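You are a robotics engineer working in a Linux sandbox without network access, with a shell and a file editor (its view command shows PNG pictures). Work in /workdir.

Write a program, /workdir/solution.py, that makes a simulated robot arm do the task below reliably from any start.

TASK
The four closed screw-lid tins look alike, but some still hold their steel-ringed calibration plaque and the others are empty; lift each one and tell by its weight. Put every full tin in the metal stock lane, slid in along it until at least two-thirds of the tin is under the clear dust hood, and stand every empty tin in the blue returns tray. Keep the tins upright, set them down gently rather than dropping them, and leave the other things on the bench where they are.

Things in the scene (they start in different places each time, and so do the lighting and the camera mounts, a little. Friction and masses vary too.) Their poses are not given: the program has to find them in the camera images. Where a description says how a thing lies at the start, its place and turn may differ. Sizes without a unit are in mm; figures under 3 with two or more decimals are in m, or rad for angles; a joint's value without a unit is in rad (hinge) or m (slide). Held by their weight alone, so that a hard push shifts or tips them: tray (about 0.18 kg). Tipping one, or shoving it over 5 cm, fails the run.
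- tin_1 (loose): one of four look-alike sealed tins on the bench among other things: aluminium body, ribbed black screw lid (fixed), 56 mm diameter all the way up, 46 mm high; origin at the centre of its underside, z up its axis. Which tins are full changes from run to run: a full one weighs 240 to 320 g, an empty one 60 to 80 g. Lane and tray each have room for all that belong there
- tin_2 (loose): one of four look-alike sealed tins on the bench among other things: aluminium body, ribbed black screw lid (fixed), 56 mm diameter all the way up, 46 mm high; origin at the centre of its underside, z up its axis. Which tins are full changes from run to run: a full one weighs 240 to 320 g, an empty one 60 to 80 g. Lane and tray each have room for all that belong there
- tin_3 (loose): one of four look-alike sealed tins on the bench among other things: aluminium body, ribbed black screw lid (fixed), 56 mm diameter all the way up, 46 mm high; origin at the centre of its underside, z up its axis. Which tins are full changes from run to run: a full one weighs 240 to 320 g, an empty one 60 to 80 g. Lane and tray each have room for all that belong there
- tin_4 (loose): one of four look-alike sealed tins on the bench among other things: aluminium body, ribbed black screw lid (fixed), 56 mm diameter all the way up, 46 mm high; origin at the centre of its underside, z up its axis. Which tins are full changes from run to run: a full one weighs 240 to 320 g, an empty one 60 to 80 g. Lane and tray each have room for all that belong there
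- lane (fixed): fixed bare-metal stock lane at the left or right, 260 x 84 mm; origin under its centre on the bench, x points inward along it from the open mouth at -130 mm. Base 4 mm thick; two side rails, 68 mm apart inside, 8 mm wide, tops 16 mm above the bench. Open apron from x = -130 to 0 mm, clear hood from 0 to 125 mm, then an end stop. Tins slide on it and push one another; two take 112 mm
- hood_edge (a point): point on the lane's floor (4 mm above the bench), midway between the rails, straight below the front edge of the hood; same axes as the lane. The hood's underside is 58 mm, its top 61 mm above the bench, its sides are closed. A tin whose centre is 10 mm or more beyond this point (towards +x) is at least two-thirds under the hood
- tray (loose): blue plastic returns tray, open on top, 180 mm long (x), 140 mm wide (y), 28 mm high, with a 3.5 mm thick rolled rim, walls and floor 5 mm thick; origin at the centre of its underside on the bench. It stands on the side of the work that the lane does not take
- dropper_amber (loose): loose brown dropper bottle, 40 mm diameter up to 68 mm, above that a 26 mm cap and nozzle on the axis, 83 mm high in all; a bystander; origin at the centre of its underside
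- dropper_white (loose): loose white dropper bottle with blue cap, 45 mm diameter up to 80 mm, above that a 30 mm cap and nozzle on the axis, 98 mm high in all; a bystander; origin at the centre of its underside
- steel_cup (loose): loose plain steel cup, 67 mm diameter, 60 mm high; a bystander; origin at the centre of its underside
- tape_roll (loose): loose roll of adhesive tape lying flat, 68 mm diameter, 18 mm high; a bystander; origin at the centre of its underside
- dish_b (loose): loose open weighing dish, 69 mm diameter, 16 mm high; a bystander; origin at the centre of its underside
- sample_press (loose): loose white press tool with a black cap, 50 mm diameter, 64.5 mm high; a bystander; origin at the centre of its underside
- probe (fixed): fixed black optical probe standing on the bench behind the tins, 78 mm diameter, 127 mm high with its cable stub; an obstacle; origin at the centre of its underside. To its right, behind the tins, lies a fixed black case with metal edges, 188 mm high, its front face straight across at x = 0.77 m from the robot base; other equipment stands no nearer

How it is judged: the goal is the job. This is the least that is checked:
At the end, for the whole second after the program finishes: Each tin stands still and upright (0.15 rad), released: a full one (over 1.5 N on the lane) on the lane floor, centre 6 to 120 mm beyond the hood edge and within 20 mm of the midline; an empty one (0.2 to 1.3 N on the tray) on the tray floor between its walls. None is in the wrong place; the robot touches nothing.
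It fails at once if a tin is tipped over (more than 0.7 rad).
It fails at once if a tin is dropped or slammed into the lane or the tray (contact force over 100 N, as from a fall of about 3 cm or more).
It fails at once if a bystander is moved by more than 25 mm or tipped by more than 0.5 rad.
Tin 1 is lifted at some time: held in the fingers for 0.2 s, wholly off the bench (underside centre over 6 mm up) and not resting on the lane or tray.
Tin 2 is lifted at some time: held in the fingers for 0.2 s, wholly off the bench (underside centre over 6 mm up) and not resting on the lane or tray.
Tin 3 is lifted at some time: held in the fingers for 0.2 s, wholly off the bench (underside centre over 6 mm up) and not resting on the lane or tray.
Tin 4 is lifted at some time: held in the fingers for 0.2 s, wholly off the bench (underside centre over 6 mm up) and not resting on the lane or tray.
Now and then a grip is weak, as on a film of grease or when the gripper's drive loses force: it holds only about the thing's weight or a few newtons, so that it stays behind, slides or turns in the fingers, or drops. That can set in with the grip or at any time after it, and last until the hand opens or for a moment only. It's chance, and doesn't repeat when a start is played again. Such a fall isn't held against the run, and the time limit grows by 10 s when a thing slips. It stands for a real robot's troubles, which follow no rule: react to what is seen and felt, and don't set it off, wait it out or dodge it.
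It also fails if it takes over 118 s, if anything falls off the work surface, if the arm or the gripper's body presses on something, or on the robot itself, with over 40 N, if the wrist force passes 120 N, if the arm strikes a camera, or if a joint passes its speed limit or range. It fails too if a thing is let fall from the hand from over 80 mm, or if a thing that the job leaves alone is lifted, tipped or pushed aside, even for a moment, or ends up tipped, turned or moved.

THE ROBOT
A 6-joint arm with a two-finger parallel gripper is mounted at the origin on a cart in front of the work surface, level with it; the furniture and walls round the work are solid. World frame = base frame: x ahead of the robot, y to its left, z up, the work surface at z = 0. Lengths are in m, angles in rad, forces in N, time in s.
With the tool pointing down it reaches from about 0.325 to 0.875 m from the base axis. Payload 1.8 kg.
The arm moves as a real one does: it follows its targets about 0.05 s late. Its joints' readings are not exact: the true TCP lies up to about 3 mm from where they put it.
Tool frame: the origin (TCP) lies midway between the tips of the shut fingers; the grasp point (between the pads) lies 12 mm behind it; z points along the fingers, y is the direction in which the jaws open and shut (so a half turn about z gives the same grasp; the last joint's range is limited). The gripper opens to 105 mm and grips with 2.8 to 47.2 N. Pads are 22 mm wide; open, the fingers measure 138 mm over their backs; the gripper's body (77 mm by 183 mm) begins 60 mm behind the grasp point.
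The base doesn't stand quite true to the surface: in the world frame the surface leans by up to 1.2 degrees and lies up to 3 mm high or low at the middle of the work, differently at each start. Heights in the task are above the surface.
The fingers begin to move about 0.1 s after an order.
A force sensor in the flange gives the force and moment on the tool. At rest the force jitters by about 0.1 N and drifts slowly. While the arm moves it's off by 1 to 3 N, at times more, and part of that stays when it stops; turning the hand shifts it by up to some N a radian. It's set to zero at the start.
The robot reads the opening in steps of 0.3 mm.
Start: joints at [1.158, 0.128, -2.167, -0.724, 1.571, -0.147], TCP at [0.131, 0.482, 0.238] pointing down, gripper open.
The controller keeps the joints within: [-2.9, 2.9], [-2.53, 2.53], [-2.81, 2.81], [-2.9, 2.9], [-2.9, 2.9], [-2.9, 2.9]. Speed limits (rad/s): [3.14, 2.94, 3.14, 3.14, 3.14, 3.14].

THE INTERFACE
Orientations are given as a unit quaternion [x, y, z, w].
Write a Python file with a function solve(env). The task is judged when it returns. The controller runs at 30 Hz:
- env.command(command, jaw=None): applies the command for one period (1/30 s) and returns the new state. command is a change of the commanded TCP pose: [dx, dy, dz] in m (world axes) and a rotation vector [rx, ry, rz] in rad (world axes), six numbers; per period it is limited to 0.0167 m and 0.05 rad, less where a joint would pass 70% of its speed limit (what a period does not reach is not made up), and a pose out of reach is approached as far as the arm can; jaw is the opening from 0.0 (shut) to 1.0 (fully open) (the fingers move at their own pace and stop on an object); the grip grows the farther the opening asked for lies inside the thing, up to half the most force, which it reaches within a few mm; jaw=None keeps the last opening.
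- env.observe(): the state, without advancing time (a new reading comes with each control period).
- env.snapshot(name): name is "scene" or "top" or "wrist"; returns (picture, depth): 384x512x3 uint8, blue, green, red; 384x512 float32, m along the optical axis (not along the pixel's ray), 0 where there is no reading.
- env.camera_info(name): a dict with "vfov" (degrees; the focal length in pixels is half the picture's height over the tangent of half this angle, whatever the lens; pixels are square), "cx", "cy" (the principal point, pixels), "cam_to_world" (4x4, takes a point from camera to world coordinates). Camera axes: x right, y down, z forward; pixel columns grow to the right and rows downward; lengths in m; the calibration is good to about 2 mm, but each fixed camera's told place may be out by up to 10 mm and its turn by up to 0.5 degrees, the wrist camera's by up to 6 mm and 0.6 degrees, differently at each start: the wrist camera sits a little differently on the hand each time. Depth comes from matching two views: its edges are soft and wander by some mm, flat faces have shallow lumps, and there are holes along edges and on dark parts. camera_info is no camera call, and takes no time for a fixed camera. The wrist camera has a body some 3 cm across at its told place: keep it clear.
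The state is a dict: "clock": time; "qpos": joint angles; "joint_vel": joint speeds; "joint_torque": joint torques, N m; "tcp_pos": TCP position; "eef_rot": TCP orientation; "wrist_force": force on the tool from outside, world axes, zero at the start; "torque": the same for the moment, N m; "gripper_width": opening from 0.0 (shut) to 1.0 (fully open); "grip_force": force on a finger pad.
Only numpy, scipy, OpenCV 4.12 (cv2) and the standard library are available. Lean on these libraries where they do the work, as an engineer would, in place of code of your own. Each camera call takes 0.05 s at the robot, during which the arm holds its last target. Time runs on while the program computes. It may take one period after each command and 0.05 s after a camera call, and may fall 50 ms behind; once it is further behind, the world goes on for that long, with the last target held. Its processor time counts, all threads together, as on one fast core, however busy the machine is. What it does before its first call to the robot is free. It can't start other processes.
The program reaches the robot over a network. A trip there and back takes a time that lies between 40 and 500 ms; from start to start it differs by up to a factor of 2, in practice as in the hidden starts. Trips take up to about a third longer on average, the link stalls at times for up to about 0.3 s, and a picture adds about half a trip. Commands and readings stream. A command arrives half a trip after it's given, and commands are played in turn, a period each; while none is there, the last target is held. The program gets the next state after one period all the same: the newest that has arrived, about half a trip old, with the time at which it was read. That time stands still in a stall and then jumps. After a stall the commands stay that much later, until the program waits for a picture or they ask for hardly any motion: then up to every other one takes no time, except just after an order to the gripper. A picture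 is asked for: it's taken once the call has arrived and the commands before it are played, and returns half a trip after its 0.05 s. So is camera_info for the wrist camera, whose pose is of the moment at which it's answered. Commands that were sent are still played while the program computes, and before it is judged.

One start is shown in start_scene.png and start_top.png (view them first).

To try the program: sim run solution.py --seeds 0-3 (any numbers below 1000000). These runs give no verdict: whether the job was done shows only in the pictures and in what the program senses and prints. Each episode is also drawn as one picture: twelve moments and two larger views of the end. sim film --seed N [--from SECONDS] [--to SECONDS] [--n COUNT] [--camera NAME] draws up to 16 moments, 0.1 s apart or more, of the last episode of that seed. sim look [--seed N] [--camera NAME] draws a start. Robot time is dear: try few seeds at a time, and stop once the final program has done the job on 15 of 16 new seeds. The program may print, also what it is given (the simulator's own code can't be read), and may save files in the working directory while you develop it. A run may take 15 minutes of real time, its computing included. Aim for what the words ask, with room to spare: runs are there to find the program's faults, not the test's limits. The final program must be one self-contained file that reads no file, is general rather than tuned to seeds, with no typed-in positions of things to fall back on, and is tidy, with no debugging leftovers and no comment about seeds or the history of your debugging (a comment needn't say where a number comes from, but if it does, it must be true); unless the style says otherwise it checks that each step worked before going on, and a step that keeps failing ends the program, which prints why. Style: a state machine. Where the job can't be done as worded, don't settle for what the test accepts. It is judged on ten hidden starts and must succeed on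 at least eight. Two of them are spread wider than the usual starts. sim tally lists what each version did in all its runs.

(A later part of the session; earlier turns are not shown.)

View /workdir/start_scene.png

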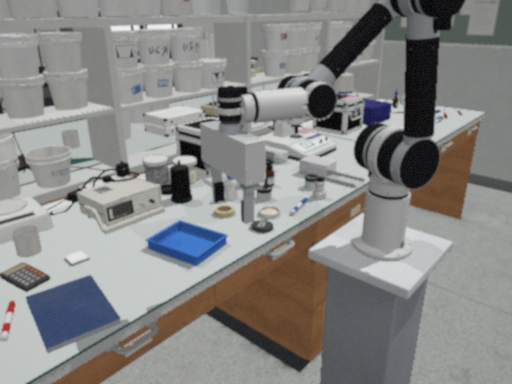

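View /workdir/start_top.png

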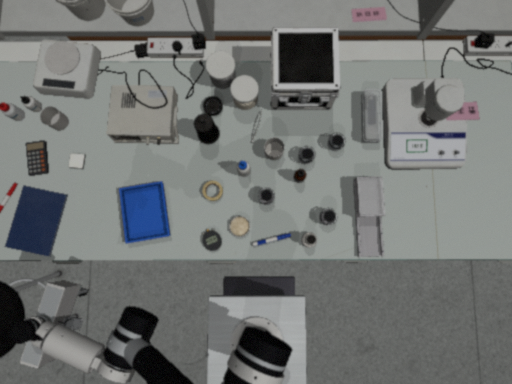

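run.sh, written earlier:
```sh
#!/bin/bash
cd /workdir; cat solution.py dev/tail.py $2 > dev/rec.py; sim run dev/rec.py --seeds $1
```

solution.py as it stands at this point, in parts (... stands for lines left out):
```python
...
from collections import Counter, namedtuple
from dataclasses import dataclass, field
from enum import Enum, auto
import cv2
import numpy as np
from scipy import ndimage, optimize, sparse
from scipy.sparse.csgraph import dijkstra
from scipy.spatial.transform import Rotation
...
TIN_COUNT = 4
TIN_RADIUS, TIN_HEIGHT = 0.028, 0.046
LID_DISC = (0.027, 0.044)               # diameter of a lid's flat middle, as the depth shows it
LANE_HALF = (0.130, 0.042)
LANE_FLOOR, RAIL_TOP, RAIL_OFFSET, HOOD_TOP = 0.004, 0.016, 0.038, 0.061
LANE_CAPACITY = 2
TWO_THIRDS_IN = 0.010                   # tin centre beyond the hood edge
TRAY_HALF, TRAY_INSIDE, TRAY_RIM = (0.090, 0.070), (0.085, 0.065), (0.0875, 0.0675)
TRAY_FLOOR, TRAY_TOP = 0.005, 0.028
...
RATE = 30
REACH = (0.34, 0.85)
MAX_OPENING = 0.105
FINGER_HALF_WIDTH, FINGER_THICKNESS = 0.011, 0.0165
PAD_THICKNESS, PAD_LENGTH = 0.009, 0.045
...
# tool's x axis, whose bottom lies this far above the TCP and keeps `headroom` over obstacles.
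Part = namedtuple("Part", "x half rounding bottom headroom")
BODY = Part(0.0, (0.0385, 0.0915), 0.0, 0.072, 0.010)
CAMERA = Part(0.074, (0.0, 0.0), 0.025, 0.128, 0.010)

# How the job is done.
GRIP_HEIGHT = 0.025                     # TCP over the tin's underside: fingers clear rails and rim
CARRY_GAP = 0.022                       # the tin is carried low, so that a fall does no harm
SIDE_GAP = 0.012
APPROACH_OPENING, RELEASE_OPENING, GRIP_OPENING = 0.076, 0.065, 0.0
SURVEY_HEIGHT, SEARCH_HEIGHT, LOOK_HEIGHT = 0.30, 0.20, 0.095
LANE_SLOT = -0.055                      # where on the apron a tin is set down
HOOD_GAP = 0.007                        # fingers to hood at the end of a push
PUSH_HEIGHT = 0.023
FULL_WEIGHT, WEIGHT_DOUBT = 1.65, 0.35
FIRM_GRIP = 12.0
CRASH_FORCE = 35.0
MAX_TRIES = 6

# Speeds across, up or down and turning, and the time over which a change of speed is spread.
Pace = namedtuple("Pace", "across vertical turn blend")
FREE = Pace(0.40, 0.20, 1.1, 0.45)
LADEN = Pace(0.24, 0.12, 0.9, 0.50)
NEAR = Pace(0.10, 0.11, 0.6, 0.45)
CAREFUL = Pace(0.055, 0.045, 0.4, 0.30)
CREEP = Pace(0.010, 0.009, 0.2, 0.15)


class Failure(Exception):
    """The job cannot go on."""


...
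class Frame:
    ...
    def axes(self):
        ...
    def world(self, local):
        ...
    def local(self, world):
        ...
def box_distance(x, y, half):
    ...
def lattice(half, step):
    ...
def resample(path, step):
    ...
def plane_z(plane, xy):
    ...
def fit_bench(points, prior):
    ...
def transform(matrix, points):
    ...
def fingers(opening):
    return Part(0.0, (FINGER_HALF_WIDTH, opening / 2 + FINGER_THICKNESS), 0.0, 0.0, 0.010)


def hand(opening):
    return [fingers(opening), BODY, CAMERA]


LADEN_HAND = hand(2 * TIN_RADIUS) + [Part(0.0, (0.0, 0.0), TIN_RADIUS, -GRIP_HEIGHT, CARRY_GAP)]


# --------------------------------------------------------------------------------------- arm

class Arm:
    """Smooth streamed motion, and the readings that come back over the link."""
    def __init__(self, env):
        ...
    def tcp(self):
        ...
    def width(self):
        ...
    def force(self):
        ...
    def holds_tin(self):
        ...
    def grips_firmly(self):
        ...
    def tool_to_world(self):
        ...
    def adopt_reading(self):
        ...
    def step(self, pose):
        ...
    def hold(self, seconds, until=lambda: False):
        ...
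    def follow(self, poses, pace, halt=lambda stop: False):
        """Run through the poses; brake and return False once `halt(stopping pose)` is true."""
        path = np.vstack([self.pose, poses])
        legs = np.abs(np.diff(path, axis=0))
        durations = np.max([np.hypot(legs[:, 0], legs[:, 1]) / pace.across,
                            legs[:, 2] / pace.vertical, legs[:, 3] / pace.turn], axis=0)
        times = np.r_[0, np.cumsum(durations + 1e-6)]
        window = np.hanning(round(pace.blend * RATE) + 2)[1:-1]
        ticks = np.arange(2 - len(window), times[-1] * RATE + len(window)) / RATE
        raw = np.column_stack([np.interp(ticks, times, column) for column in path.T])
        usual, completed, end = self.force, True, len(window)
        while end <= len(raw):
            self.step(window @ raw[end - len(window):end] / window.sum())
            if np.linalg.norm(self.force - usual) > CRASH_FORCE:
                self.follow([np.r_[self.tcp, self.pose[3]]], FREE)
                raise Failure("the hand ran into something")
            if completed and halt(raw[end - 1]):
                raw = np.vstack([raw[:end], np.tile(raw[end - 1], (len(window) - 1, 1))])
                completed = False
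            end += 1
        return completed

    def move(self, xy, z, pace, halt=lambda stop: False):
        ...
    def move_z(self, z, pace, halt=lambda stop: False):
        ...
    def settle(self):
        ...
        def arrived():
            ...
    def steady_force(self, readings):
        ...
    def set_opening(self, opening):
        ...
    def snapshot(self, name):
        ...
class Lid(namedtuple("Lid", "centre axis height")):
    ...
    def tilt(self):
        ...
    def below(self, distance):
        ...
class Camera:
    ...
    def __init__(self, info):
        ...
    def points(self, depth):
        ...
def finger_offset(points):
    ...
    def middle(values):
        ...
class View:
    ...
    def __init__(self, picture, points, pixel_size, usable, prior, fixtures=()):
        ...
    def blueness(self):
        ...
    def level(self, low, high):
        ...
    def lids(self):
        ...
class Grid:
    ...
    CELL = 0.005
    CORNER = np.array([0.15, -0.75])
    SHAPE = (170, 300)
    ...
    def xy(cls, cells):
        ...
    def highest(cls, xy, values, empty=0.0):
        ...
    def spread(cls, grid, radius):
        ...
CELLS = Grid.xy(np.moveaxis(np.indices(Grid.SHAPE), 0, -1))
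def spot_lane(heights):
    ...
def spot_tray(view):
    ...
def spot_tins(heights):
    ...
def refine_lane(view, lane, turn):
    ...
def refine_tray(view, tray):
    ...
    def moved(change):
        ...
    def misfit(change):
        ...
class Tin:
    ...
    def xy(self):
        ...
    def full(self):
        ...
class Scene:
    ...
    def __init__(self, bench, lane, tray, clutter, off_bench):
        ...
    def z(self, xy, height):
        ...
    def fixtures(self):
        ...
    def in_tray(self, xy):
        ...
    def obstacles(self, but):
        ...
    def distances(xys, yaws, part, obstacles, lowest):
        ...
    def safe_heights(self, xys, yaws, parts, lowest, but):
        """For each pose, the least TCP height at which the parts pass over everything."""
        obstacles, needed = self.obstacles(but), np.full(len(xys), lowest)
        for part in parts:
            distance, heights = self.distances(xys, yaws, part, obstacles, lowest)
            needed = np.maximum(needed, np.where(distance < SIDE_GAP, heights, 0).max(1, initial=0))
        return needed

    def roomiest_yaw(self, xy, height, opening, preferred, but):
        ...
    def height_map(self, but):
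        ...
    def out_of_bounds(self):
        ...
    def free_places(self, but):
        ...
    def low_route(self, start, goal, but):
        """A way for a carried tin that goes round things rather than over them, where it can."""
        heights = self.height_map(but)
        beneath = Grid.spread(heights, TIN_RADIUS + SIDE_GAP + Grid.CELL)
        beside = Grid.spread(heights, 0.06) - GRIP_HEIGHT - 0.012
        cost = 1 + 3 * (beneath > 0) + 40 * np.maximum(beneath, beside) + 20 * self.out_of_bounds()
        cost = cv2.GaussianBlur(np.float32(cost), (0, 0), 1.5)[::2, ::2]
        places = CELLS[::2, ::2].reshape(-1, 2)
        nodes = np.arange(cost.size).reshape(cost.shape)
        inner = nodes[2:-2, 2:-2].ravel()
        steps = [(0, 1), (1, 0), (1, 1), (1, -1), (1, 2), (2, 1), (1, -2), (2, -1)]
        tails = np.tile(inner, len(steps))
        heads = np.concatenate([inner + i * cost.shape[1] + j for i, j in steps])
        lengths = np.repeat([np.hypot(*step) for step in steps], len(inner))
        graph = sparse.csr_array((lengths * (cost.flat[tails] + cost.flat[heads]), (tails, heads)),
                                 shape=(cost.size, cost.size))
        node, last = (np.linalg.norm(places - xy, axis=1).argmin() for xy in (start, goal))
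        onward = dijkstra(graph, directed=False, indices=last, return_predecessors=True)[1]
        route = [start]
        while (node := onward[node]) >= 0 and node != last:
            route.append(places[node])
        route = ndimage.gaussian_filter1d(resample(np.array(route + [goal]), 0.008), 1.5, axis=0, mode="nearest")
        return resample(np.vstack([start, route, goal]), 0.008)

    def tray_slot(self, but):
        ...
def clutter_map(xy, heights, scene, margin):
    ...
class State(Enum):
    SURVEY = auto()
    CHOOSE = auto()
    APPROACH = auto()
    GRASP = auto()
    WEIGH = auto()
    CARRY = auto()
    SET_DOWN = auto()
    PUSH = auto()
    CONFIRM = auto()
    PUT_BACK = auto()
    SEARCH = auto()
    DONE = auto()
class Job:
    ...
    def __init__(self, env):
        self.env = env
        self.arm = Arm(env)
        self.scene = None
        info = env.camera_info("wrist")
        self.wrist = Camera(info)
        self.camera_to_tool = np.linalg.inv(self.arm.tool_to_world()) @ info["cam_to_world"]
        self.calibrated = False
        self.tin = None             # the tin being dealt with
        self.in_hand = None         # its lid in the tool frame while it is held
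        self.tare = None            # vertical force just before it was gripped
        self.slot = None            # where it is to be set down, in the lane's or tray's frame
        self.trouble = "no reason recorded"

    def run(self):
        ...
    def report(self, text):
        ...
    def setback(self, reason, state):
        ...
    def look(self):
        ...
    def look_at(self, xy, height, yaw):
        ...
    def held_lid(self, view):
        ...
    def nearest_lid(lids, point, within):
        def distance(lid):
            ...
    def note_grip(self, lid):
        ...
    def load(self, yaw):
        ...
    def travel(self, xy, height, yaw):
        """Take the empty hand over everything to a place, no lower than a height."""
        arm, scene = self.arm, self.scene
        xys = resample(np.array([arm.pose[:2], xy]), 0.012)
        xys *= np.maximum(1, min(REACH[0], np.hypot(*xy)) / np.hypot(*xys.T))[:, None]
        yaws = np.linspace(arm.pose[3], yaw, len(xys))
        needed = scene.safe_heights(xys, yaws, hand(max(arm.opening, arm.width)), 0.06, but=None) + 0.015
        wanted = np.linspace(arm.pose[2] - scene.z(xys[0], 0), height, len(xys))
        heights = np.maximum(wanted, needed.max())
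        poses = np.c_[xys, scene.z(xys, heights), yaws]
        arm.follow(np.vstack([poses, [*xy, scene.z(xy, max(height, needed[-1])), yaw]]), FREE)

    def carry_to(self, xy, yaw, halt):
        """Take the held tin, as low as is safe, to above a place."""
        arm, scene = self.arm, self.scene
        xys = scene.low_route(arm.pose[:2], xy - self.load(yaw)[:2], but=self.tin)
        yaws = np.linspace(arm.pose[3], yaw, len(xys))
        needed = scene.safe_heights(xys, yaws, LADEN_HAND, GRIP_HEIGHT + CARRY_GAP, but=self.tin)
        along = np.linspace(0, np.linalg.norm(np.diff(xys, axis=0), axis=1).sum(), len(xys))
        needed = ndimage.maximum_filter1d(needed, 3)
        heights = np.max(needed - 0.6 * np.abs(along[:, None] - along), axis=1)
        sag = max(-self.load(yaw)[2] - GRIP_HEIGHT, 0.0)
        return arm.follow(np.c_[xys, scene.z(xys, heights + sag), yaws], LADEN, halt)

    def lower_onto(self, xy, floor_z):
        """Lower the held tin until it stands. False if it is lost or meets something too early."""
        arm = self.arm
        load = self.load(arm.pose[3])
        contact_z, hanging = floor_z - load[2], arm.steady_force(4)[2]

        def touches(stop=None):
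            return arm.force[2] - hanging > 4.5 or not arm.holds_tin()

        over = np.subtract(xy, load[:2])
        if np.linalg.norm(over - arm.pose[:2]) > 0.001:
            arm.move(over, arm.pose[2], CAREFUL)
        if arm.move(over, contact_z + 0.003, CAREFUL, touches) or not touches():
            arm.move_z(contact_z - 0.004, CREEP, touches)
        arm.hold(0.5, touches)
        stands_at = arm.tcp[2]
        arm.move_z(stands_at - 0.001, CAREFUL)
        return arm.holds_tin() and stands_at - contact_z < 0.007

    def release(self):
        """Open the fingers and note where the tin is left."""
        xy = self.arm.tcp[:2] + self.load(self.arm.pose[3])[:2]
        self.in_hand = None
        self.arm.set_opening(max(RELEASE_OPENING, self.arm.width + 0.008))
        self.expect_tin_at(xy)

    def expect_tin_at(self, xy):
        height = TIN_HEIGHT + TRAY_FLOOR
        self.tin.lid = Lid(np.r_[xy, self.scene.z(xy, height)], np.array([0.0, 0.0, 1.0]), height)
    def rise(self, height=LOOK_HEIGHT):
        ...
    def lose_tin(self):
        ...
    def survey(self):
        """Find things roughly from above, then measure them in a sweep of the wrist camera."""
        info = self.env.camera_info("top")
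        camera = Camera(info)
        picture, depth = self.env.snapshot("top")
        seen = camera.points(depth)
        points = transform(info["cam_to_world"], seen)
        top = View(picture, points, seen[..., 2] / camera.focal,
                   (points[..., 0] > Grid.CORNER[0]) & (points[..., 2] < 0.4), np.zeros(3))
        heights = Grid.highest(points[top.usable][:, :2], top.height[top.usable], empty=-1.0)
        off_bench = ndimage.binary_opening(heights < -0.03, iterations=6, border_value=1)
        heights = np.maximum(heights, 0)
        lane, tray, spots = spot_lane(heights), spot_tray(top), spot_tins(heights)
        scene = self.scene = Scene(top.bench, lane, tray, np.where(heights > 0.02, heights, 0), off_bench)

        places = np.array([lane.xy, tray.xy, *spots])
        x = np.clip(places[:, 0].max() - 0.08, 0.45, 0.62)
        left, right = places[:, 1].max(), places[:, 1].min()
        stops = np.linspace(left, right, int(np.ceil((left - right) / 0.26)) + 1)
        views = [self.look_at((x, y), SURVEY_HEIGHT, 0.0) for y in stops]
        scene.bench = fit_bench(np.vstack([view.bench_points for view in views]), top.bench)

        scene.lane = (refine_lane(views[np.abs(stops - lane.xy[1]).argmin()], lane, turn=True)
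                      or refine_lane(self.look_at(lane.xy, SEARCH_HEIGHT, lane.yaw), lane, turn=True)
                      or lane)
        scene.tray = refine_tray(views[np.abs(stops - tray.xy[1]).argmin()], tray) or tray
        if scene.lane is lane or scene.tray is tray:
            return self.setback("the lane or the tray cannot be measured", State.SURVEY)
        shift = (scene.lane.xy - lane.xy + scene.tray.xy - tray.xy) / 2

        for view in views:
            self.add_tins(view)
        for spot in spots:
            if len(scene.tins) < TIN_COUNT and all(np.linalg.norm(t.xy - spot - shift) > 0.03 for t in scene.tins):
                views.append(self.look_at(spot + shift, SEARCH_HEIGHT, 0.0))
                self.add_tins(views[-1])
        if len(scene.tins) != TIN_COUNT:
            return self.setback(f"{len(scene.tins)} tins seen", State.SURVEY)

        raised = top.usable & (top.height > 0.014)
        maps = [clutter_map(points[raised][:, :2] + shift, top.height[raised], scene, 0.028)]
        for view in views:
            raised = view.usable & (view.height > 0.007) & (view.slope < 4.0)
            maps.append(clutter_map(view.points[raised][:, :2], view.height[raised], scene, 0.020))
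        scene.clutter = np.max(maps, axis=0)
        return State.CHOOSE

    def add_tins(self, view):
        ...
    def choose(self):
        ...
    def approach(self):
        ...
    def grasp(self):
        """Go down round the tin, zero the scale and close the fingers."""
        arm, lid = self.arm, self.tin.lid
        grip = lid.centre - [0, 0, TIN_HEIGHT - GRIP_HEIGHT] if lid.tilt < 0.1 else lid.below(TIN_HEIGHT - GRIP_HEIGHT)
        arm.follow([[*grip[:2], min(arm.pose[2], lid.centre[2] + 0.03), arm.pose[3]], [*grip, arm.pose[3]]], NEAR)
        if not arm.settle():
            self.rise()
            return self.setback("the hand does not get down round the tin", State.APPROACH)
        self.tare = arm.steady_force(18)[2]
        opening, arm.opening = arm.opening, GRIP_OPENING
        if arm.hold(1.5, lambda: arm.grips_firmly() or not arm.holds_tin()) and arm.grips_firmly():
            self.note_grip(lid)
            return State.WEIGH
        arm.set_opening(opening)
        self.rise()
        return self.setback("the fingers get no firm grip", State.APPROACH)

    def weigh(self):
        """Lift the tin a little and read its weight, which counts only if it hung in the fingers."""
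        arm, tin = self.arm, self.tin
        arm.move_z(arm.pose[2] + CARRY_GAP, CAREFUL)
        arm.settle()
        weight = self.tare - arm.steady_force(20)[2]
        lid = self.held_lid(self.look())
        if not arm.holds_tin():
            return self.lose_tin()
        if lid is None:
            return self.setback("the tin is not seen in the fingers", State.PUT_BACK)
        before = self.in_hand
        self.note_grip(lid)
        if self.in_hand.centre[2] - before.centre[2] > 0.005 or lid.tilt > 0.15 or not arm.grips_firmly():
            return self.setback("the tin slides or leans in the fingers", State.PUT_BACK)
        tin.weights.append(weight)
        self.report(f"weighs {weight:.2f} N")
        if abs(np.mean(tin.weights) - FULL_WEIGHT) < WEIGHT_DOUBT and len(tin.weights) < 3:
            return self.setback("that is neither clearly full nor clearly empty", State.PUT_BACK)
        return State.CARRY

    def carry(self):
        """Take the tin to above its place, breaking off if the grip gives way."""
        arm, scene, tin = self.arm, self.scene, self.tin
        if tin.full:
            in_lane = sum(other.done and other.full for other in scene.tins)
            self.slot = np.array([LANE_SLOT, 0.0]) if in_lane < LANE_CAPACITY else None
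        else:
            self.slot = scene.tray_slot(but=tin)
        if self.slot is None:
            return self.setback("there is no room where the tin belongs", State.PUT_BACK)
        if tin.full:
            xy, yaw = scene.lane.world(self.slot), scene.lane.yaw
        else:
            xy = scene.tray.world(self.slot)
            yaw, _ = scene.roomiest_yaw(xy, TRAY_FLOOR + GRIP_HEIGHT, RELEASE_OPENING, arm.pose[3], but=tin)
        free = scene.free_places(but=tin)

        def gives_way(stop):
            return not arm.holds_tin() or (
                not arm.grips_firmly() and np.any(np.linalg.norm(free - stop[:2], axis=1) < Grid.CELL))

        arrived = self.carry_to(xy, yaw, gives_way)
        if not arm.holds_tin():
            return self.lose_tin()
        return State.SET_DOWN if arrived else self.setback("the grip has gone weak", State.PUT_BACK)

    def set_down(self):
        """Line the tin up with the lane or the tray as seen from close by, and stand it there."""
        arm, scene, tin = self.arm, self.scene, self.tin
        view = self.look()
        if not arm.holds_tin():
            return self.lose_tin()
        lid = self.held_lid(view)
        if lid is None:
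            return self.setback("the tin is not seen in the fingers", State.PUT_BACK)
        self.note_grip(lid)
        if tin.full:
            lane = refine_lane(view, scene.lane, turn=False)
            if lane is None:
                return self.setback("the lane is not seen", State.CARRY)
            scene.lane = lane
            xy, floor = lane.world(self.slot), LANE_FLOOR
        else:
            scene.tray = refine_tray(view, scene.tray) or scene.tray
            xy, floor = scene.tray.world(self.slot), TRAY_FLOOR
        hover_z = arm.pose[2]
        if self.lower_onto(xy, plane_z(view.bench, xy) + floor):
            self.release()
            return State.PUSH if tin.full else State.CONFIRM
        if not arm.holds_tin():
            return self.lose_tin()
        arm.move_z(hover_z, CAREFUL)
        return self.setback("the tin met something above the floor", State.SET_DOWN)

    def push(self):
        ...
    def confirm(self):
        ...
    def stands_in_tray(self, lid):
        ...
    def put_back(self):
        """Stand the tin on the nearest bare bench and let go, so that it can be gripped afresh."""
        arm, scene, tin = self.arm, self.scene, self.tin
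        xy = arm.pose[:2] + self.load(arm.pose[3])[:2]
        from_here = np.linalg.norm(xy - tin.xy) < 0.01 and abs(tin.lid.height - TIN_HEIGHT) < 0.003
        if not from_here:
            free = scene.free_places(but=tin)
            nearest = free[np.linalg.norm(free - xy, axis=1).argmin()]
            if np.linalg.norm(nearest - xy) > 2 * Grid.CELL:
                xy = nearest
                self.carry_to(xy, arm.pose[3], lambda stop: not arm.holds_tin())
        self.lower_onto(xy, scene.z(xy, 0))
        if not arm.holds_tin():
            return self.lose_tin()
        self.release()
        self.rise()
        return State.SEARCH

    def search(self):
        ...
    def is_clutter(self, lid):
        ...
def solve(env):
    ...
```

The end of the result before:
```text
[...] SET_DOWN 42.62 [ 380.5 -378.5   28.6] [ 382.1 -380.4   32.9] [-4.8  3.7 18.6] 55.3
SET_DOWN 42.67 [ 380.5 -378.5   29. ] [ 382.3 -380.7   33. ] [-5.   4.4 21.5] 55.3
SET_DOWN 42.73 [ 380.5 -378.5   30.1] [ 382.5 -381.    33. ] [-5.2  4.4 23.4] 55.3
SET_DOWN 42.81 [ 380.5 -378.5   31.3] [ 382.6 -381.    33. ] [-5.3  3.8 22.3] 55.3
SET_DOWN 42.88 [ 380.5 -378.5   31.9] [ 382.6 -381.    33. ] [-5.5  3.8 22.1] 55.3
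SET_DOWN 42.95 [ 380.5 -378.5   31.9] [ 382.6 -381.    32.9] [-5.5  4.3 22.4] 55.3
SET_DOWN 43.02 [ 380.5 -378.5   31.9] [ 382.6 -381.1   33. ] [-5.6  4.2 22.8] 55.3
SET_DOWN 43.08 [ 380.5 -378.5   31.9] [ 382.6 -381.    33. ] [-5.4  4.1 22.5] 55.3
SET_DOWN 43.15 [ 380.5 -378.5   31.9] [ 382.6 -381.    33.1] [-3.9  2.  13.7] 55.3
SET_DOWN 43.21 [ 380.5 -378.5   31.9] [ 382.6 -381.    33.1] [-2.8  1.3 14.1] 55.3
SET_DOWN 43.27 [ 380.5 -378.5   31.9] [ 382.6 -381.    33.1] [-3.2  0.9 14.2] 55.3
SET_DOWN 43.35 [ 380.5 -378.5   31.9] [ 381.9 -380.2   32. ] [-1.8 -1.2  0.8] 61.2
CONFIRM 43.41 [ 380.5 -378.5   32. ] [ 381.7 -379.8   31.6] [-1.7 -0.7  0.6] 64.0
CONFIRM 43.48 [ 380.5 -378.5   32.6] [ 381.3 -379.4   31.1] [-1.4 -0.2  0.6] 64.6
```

```bash
cd /workdir; python3 - <<'E'
s=open('solution.py').read()
def rep(a,b):
    global s
    assert s.count(a)==1,(s.count(a),a)
    s=s.replace(a,b)
rep('''CARRY_GAP = 0.022                       # the tin is carried low, so that a fall does no harm
SIDE_GAP = 0.012
''','''CARRY_HEIGHT = 0.055                    # low, so that a fall is harmless, yet over a fallen tin's lid
SIDE_GAP, SWAY = 0.016, 0.008           # margins in motion: beside things, and on top of the headroom
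UNSEEN_HEIGHT = 0.018                   # what may lie unnoticed where only the top camera has looked
''')
rep("-GRIP_HEIGHT, CARRY_GAP)]","-GRIP_HEIGHT, 0.014)]")
rep("LADEN = Pace(0.24, 0.12, 0.9, 0.50)","LADEN = Pace(0.22, 0.12, 0.9, 0.60)")
rep("CREEP = Pace(0.010, 0.009, 0.2, 0.15)","CREEP = Pace(0.010, 0.010, 0.2, 0.15)")
rep("MAX_TRIES = 6","MAX_TRIES = 5")
rep('''            if np.linalg.norm(self.force - usual) > CRASH_FORCE:
                self.follow([np.r_[self.tcp, self.pose[3]]], FREE)
                raise Failure("the hand ran into something")
            if completed and halt(raw[end - 1]):
                raw = np.vstack([raw[:end], np.tile(raw[end - 1], (len(window) - 1, 1))])
                completed = False
''','''            if completed and halt(raw[end - 1]):
                raw = np.vstack([raw[:end], np.tile(raw[end - 1], (len(window) - 1, 1))])
                completed = False
            elif completed and self.forces and np.linalg.norm(self.force - usual) > CRASH_FORCE:
                self.follow([np.r_[self.tcp, self.pose[3]]], FREE)
                raise Failure("the hand ran into something")
''')
rep("elif completed and self.forces and np","elif completed and np")
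rep('''            distance, heights = self.distances(xys, yaws, part, obstacles, lowest)
            needed = np.maximum(needed, np.where(distance < SIDE_GAP, heights, 0).max(1, initial=0))''',
'''            distance, heights = self.distances(xys, yaws, part, obstacles, lowest - SWAY)
            needed = np.maximum(needed, np.where(distance < SIDE_GAP, heights + SWAY, 0).max(1, initial=0))''')
rep("0.06, but=None) + 0.015","0.06, but=None) + 0.008")
rep('''        beside = Grid.spread(heights, 0.06) - GRIP_HEIGHT - 0.012''','''        beside = Grid.spread(heights, 0.06) - GRIP_HEIGHT - 0.010''')
rep('''        needed = scene.safe_heights(xys, yaws, LADEN_HAND, GRIP_HEIGHT + CARRY_GAP, but=self.tin)
''','''        corners_cut = ndimage.gaussian_filter1d(xys, 3.0, axis=0, mode="nearest")
        needed = scene.safe_heights(np.vstack([xys, corners_cut]), np.tile(yaws, 2), LADEN_HAND,
                                    CARRY_HEIGHT, but=self.tin).reshape(2, -1).max(0)
''')
a=s.index("    def lower_onto"); b=s.index("    def release")
s=s[:a]+'''    def lower_onto(self, xy, floor_z):
        """Lower the held tin until it stands. False if it is lost or meets something too early."""
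        arm = self.arm
        load = self.load(arm.pose[3])
        over, contact_z = np.subtract(xy, load[:2]), floor_z - load[2]
        hanging = arm.steady_force(3)[2]

        def stopped(stop=None):
            return arm.force[2] - hanging > 4.5 or not arm.holds_tin()

        # Pause with the fingertips just below a standing tin's lid. Had the tin dropped out before,
        # the shut fingers would come down on it faster than the readings tell.
        pause_z = min(max(floor_z + TIN_HEIGHT - 0.004, contact_z + 0.003), arm.pose[2])
        aside = [[*over, arm.pose[2], arm.pose[3]]] if np.linalg.norm(over - arm.pose[:2]) > 0.004 else []
        arm.follow(aside + [[*over, pause_z, arm.pose[3]]], CAREFUL, stopped)
        arm.hold(1.0, lambda: stopped() or arm.tcp[2] < pause_z + 0.002)
        for depth, pace, patience in ((-0.003, CAREFUL, 0.0), (0.002, CREEP, 0.7), (0.005, CREEP, 0.5)):
            if not stopped() and arm.move(over, contact_z - depth, pace, stopped):
                arm.hold(patience, stopped)
        stands_at = arm.tcp[2]
        arm.move_z(stands_at, CREEP._replace(vertical=CAREFUL.vertical))
        return arm.holds_tin() and stands_at - contact_z < 0.007

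'''+s[b:]
rep('''        info = self.env.camera_info("top")
''','''        if self.scene:
            self.travel(self.home[:2], SURVEY_HEIGHT, self.home[3])
        info = self.env.camera_info("top")
''')
rep('''        self.scene = None
''','''        self.home = self.arm.pose   # out of the top camera's way
        self.scene = None
''')
rep("x = np.clip(places[:, 0].max() - 0.08, 0.45, 0.62)","x = np.clip(places[:, 0].max() - 0.06, 0.50, 0.60)")
rep('''            raised = view.usable & (view.height > 0.007) & (view.slope < 4.0)
            maps.append(clutter_map(view.points[raised][:, :2], view.height[raised], scene, 0.020))
        scene.clutter = np.max(maps, axis=0)
''','''            # Steep pixels are the false ramps that soft edges trail behind things.
            raised = view.usable & (view.height > 0.007) & (view.slope < np.where(view.height > 0.02, 4.0, 1.5))
            maps.append(clutter_map(view.points[raised][:, :2], view.height[raised], scene, 0.020))
        covered = np.vstack([view.points[view.usable][::2, :2] for view in views])
        covered = ndimage.binary_closing(Grid.highest(covered, np.ones(len(covered))), iterations=8)
        scene.clutter = np.max(maps + [np.float32(~covered) * UNSEEN_HEIGHT], axis=0)
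''')
rep('''        arm.follow([[*grip[:2], min(arm.pose[2], lid.centre[2] + 0.03), arm.pose[3]], [*grip, arm.pose[3]]], NEAR)
        if not arm.settle():
''','''        above, idle = [*grip[:2], min(arm.pose[2], lid.centre[2] + 0.03)], arm.force
        if not (arm.follow([[*above, arm.pose[3]], [*grip, arm.pose[3]]], NEAR,
                           lambda stop: arm.force[2] - idle[2] > 10.0) and arm.settle()):
''')
rep('''        arm.set_opening(opening)
        self.rise()
        return self.setback("the fingers get no firm grip", State.APPROACH)
''','''        missed = not arm.holds_tin()
        arm.set_opening(opening)
        if missed:
            return self.setback("the fingers closed on nothing", State.SEARCH)
        return self.setback("the grip is weak", State.GRASP)
''')
rep("arm.move_z(arm.pose[2] + CARRY_GAP, CAREFUL)","arm.move_z(arm.pose[2] + CARRY_HEIGHT - GRIP_HEIGHT, CAREFUL)")
rep('''        if not arm.holds_tin():
            return self.lose_tin()
        return State.SET_DOWN if arrived else self.setback("the grip has gone weak", State.PUT_BACK)
''','''        if not arm.holds_tin():
            return self.lose_tin()
        if arrived:
            return State.SET_DOWN
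        if lid := self.held_lid(self.look()):
            self.note_grip(lid)
        return self.setback("the grip has gone weak", State.PUT_BACK)
''')
rep('''        xy = arm.pose[:2] + self.load(arm.pose[3])[:2]
        from_here''','''        if not arm.holds_tin():
            return self.lose_tin()
        xy = arm.pose[:2] + self.load(arm.pose[3])[:2]
        from_here''')
rep('''        self.release()
        self.rise()
        return State.SEARCH
''','''        self.release()
        self.rise()
        return State.APPROACH
''')
open('solution.py','w').write(s)
E
dev/run.sh 3-8
```

```text
seed 3: ran (78.42 s, 0.59 s of it while the program computed)
  peaks (forces smoothed over 0.04 s; joint_speed as a share of its limit): {'wrist_N': 9.99, 'joint_speed': 0.52}
  printed:
    [ 16.6 s] tin 4: weighs 0.60 N
    [ 23.6 s] tin 4: empty, standing in the tray
    [ 30.2 s] tin 3: weighs 2.68 N
    [ 42.7 s] tin 3: full, in the lane with its centre 20 mm beyond the hood's edge
    [ 49.8 s] tin 1: weighs 2.59 N
    [ 61.8 s] tin 1: full, in the lane with its centre 21 mm beyond the hood's edge
    [ 69.6 s] tin 2: weighs 0.65 N
    [ 76.9 s] tin 2: empty, standing in the tray
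    [ 76.9 s] all sorted
    data/r_21427741.pkl SURVEY@0.0 CHOOSE@9.4 APPROACH@9.4 GRASP@11.6 WEIGH@14.1 CARRY@16.6 SET_DOWN@18.5 CONFIRM@22.2 CHOOSE@23.6 APPROACH@23.6 GRASP@25.3 WEIGH@27.7 CARRY@30.2 SET_DOWN@33.3 PUSH@36.8 CONFIRM@41.2 CHOOSE@42.7 APPROACH@42.7 GRASP@44.9 WEIGH@47.4 CARRY@49.8 SET_DOWN@52.5 PUSH@56.0 CONFIRM@60.3 CHOOSE@61.8 APPROACH@61.8 GRASP@64.5 WEIGH@66.9 CARRY@69.6 SET_DOWN@71.7 CONFIRM@75.5 CHOOSE@76.9
seed 4: ran (77.2 s, 0.59 s of it while the program computed)
  peaks (forces smoothed over 0.04 s; joint_speed as a share of its limit): {'wrist_N': 14.41, 'joint_speed': 0.57}
  printed:
    [ 15.8 s] tin 4: weighs 0.81 N
    [ 24.3 s] tin 4: empty, standing in the tray
    [ 30.6 s] tin 2: weighs 3.76 N
    [ 42.9 s] tin 2: full, in the lane with its centre 21 mm beyond the hood's edge
    [ 49.6 s] tin 3: weighs 2.87 N
    [ 61.8 s] tin 3: full, in the lane with its centre 20 mm beyond the hood's edge
    [ 68.9 s] tin 1: weighs 0.62 N
    [ 75.7 s] tin 1: empty, standing in the tray
    [ 75.7 s] all sorted
    data/r_21427733.pkl SURVEY@0.0 CHOOSE@9.0 APPROACH@9.0 GRASP@11.1 WEIGH@13.5 CARRY@15.8 SET_DOWN@19.5 CONFIRM@23.0 CHOOSE@24.3 APPROACH@24.3 GRASP@26.0 WEIGH@28.3 CARRY@30.6 SET_DOWN@33.6 PUSH@37.0 CONFIRM@41.4 CHOOSE@42.9 APPROACH@42.9 GRASP@44.9 WEIGH@47.2 CARRY@49.6 SET_DOWN@52.6 PUSH@55.9 CONFIRM@60.4 CHOOSE@61.8 APPROACH@61.8 GRASP@64.3 WEIGH@66.6 CARRY@68.9 SET_DOWN@70.7 CONFIRM@74.3 CHOOSE@75.7
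seed 5: ran (87.53 s, 0.62 s of it while the program computed)
  peaks (forces smoothed over 0.04 s; joint_speed as a share of its limit): {'wrist_N': 13.48, 'joint_speed': 0.44}
  printed:
    [ 15.7 s] tin 4: weighs 0.92 N
    [ 22.5 s] tin 4: empty, standing in the tray
    [ 29.9 s] tin 3: weighs 3.19 N
    [ 41.8 s] tin 3: full, in the lane with its centre 21 mm beyond the hood's edge
    [ 49.4 s] tin 1: weighs 2.86 N
    [ 62.3 s] tin 1: full, in the lane with its centre 21 mm beyond the hood's edge
    [ 69.3 s] tin 2: the tin slides or leans in the fingers; going to PUT_BACK
    [ 78.9 s] tin 2: weighs 0.42 N
    [ 86.0 s] tin 2: empty, standing in the tray
    [ 86.0 s] all sorted
    data/r_21429226.pkl SURVEY@0.0 CHOOSE@8.9 APPROACH@8.9 GRASP@11.1 WEIGH@13.3 CARRY@15.7 SET_DOWN@17.6 CONFIRM@21.2 CHOOSE@22.5 APPROACH@22.5 GRASP@25.1 WEIGH@27.5 CARRY@29.9 SET_DOWN@32.5 PUSH@36.0 CONFIRM@40.4 CHOOSE@41.8 APPROACH@41.8 GRASP@44.7 WEIGH@47.1 CARRY@49.4 SET_DOWN@52.0 PUSH@56.5 CONFIRM@60.8 CHOOSE@62.3 APPROACH@62.3 GRASP@64.7 WEIGH@66.9 PUT_BACK@69.3 APPROACH@72.6 GRASP@74.0 WEIGH@76.5 CARRY@78.9 SET_DOWN@81.1 CONFIRM@84.7 CHOOSE@86.0
seed 6: ran (80.87 s, 0.52 s of it while the program computed)
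  peaks (forces smoothed over 0.04 s; joint_speed as a share of its limit): {'wrist_N': 8.37, 'joint_speed': 0.43}
  printed:
    [ 17.1 s] tin 4: weighs 0.94 N
    [ 26.4 s] tin 4: empty, standing in the tray
    [ 33.3 s] tin 1: weighs 0.88 N
    [ 40.6 s] tin 1: empty, standing in the tray
    [ 48.3 s] tin 2: weighs 3.33 N
    [ 60.7 s] tin 2: full, in the lane with its centre 20 mm beyond the hood's edge
    [ 67.8 s] tin 3: weighs 3.15 N
    [ 79.3 s] tin 3: full, in the lane with its centre 20 mm beyond the hood's edge
    [ 79.3 s] all sorted
    data/r_21427928.pkl SURVEY@0.0 CHOOSE@9.4 APPROACH@9.4 GRASP@11.7 WEIGH@14.3 CARRY@17.1 SET_DOWN@21.0 CONFIRM@24.9 CHOOSE@26.4 APPROACH@26.4 GRASP@28.2 WEIGH@30.7 CARRY@33.3 SET_DOWN@35.2 CONFIRM@39.2 CHOOSE@40.6 APPROACH@40.6 GRASP@43.0 WEIGH@45.6 CARRY@48.3 SET_DOWN@50.9 PUSH@54.8 CONFIRM@59.2 CHOOSE@60.7 APPROACH@60.7 GRASP@62.9 WEIGH@65.3 CARRY@67.8 SET_DOWN@69.7 PUSH@73.4 CONFIRM@77.8 CHOOSE@79.3
seed 7: ran (76.79 s, 0.54 s of it while the program computed)
  peaks (forces smoothed over 0.04 s; joint_speed as a share of its limit): {'wrist_N': 11.49, 'joint_speed': 0.26}
  printed:
    [ 16.6 s] tin 4: weighs 0.90 N
    [ 23.8 s] tin 4: empty, standing in the tray
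    [ 30.5 s] tin 2: weighs 1.05 N
    [ 37.6 s] tin 2: empty, standing in the tray
    [ 44.4 s] tin 3: weighs 2.97 N
    [ 57.0 s] tin 3: full, in the lane with its centre 20 mm beyond the hood's edge
    [ 63.8 s] tin 1: weighs 3.13 N
    [ 75.3 s] tin 1: full, in the lane with its centre 20 mm beyond the hood's edge
    [ 75.3 s] all sorted
    data/r_21437155.pkl SURVEY@0.0 CHOOSE@9.3 APPROACH@9.3 GRASP@11.7 WEIGH@14.2 CARRY@16.6 SET_DOWN@18.6 CONFIRM@22.5 CHOOSE@23.8 APPROACH@23.8 GRASP@25.6 WEIGH@28.0 CARRY@30.5 SET_DOWN@32.5 CONFIRM@36.2 CHOOSE@37.6 APPROACH@37.6 GRASP@39.4 WEIGH@41.7 CARRY@44.4 SET_DOWN@47.6 PUSH@51.1 CONFIRM@55.4 CHOOSE@57.0 APPROACH@57.0 GRASP@58.7 WEIGH@61.3 CARRY@63.8 SET_DOWN@65.8 PUSH@69.4 CONFIRM@73.8 CHOOSE@75.3
seed 8: ran (79.73 s, 0.56 s of it while the program computed)
  peaks (forces smoothed over 0.04 s; joint_speed as a share of its limit): {'wrist_N': 10.18, 'joint_speed': 0.43}
  printed:
    [ 16.7 s] tin 4: weighs 0.74 N
    [ 25.7 s] tin 4: empty, standing in the tray
    [ 32.8 s] tin 2: weighs 0.65 N
    [ 39.6 s] tin 2: empty, standing in the tray
    [ 47.2 s] tin 1: weighs 3.02 N
    [ 59.9 s] tin 1: full, in the lane with its centre 21 mm beyond the hood's edge
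    [ 66.7 s] tin 3: weighs 3.24 N
    [ 78.2 s] tin 3: full, in the lane with its centre 21 mm beyond the hood's edge
    [ 78.2 s] all sorted
    data/r_21436800.pkl SURVEY@0.0 CHOOSE@9.4 APPROACH@9.4 GRASP@11.7 WEIGH@14.2 CARRY@16.7 SET_DOWN@20.6 CONFIRM@24.3 CHOOSE@25.7 APPROACH@25.7 GRASP@27.8 WEIGH@30.3 CARRY@32.8 SET_DOWN@34.4 CONFIRM@38.2 CHOOSE@39.6 APPROACH@39.6 GRASP@42.5 WEIGH@44.8 CARRY@47.2 SET_DOWN@50.5 PUSH@54.0 CONFIRM@58.4 CHOOSE@59.9 APPROACH@59.9 GRASP@61.8 WEIGH@64.2 CARRY@66.7 SET_DOWN@69.0 PUSH@72.4 CONFIRM@76.7 CHOOSE@78.2
seed 3 drawn, picture: /workdir/pics/film_11_3.png
seed 4 drawn, picture: /workdir/pics/film_11_4.png
seed 5 drawn, picture: /workdir/pics/film_11_5.png
seed 6 drawn, picture: /workdir/pics/film_11_6.png
seed 7 drawn, picture: /workdir/pics/film_11_7.png
seed 8 drawn, picture: /workdir/pics/film_11_8.png
6 run
```

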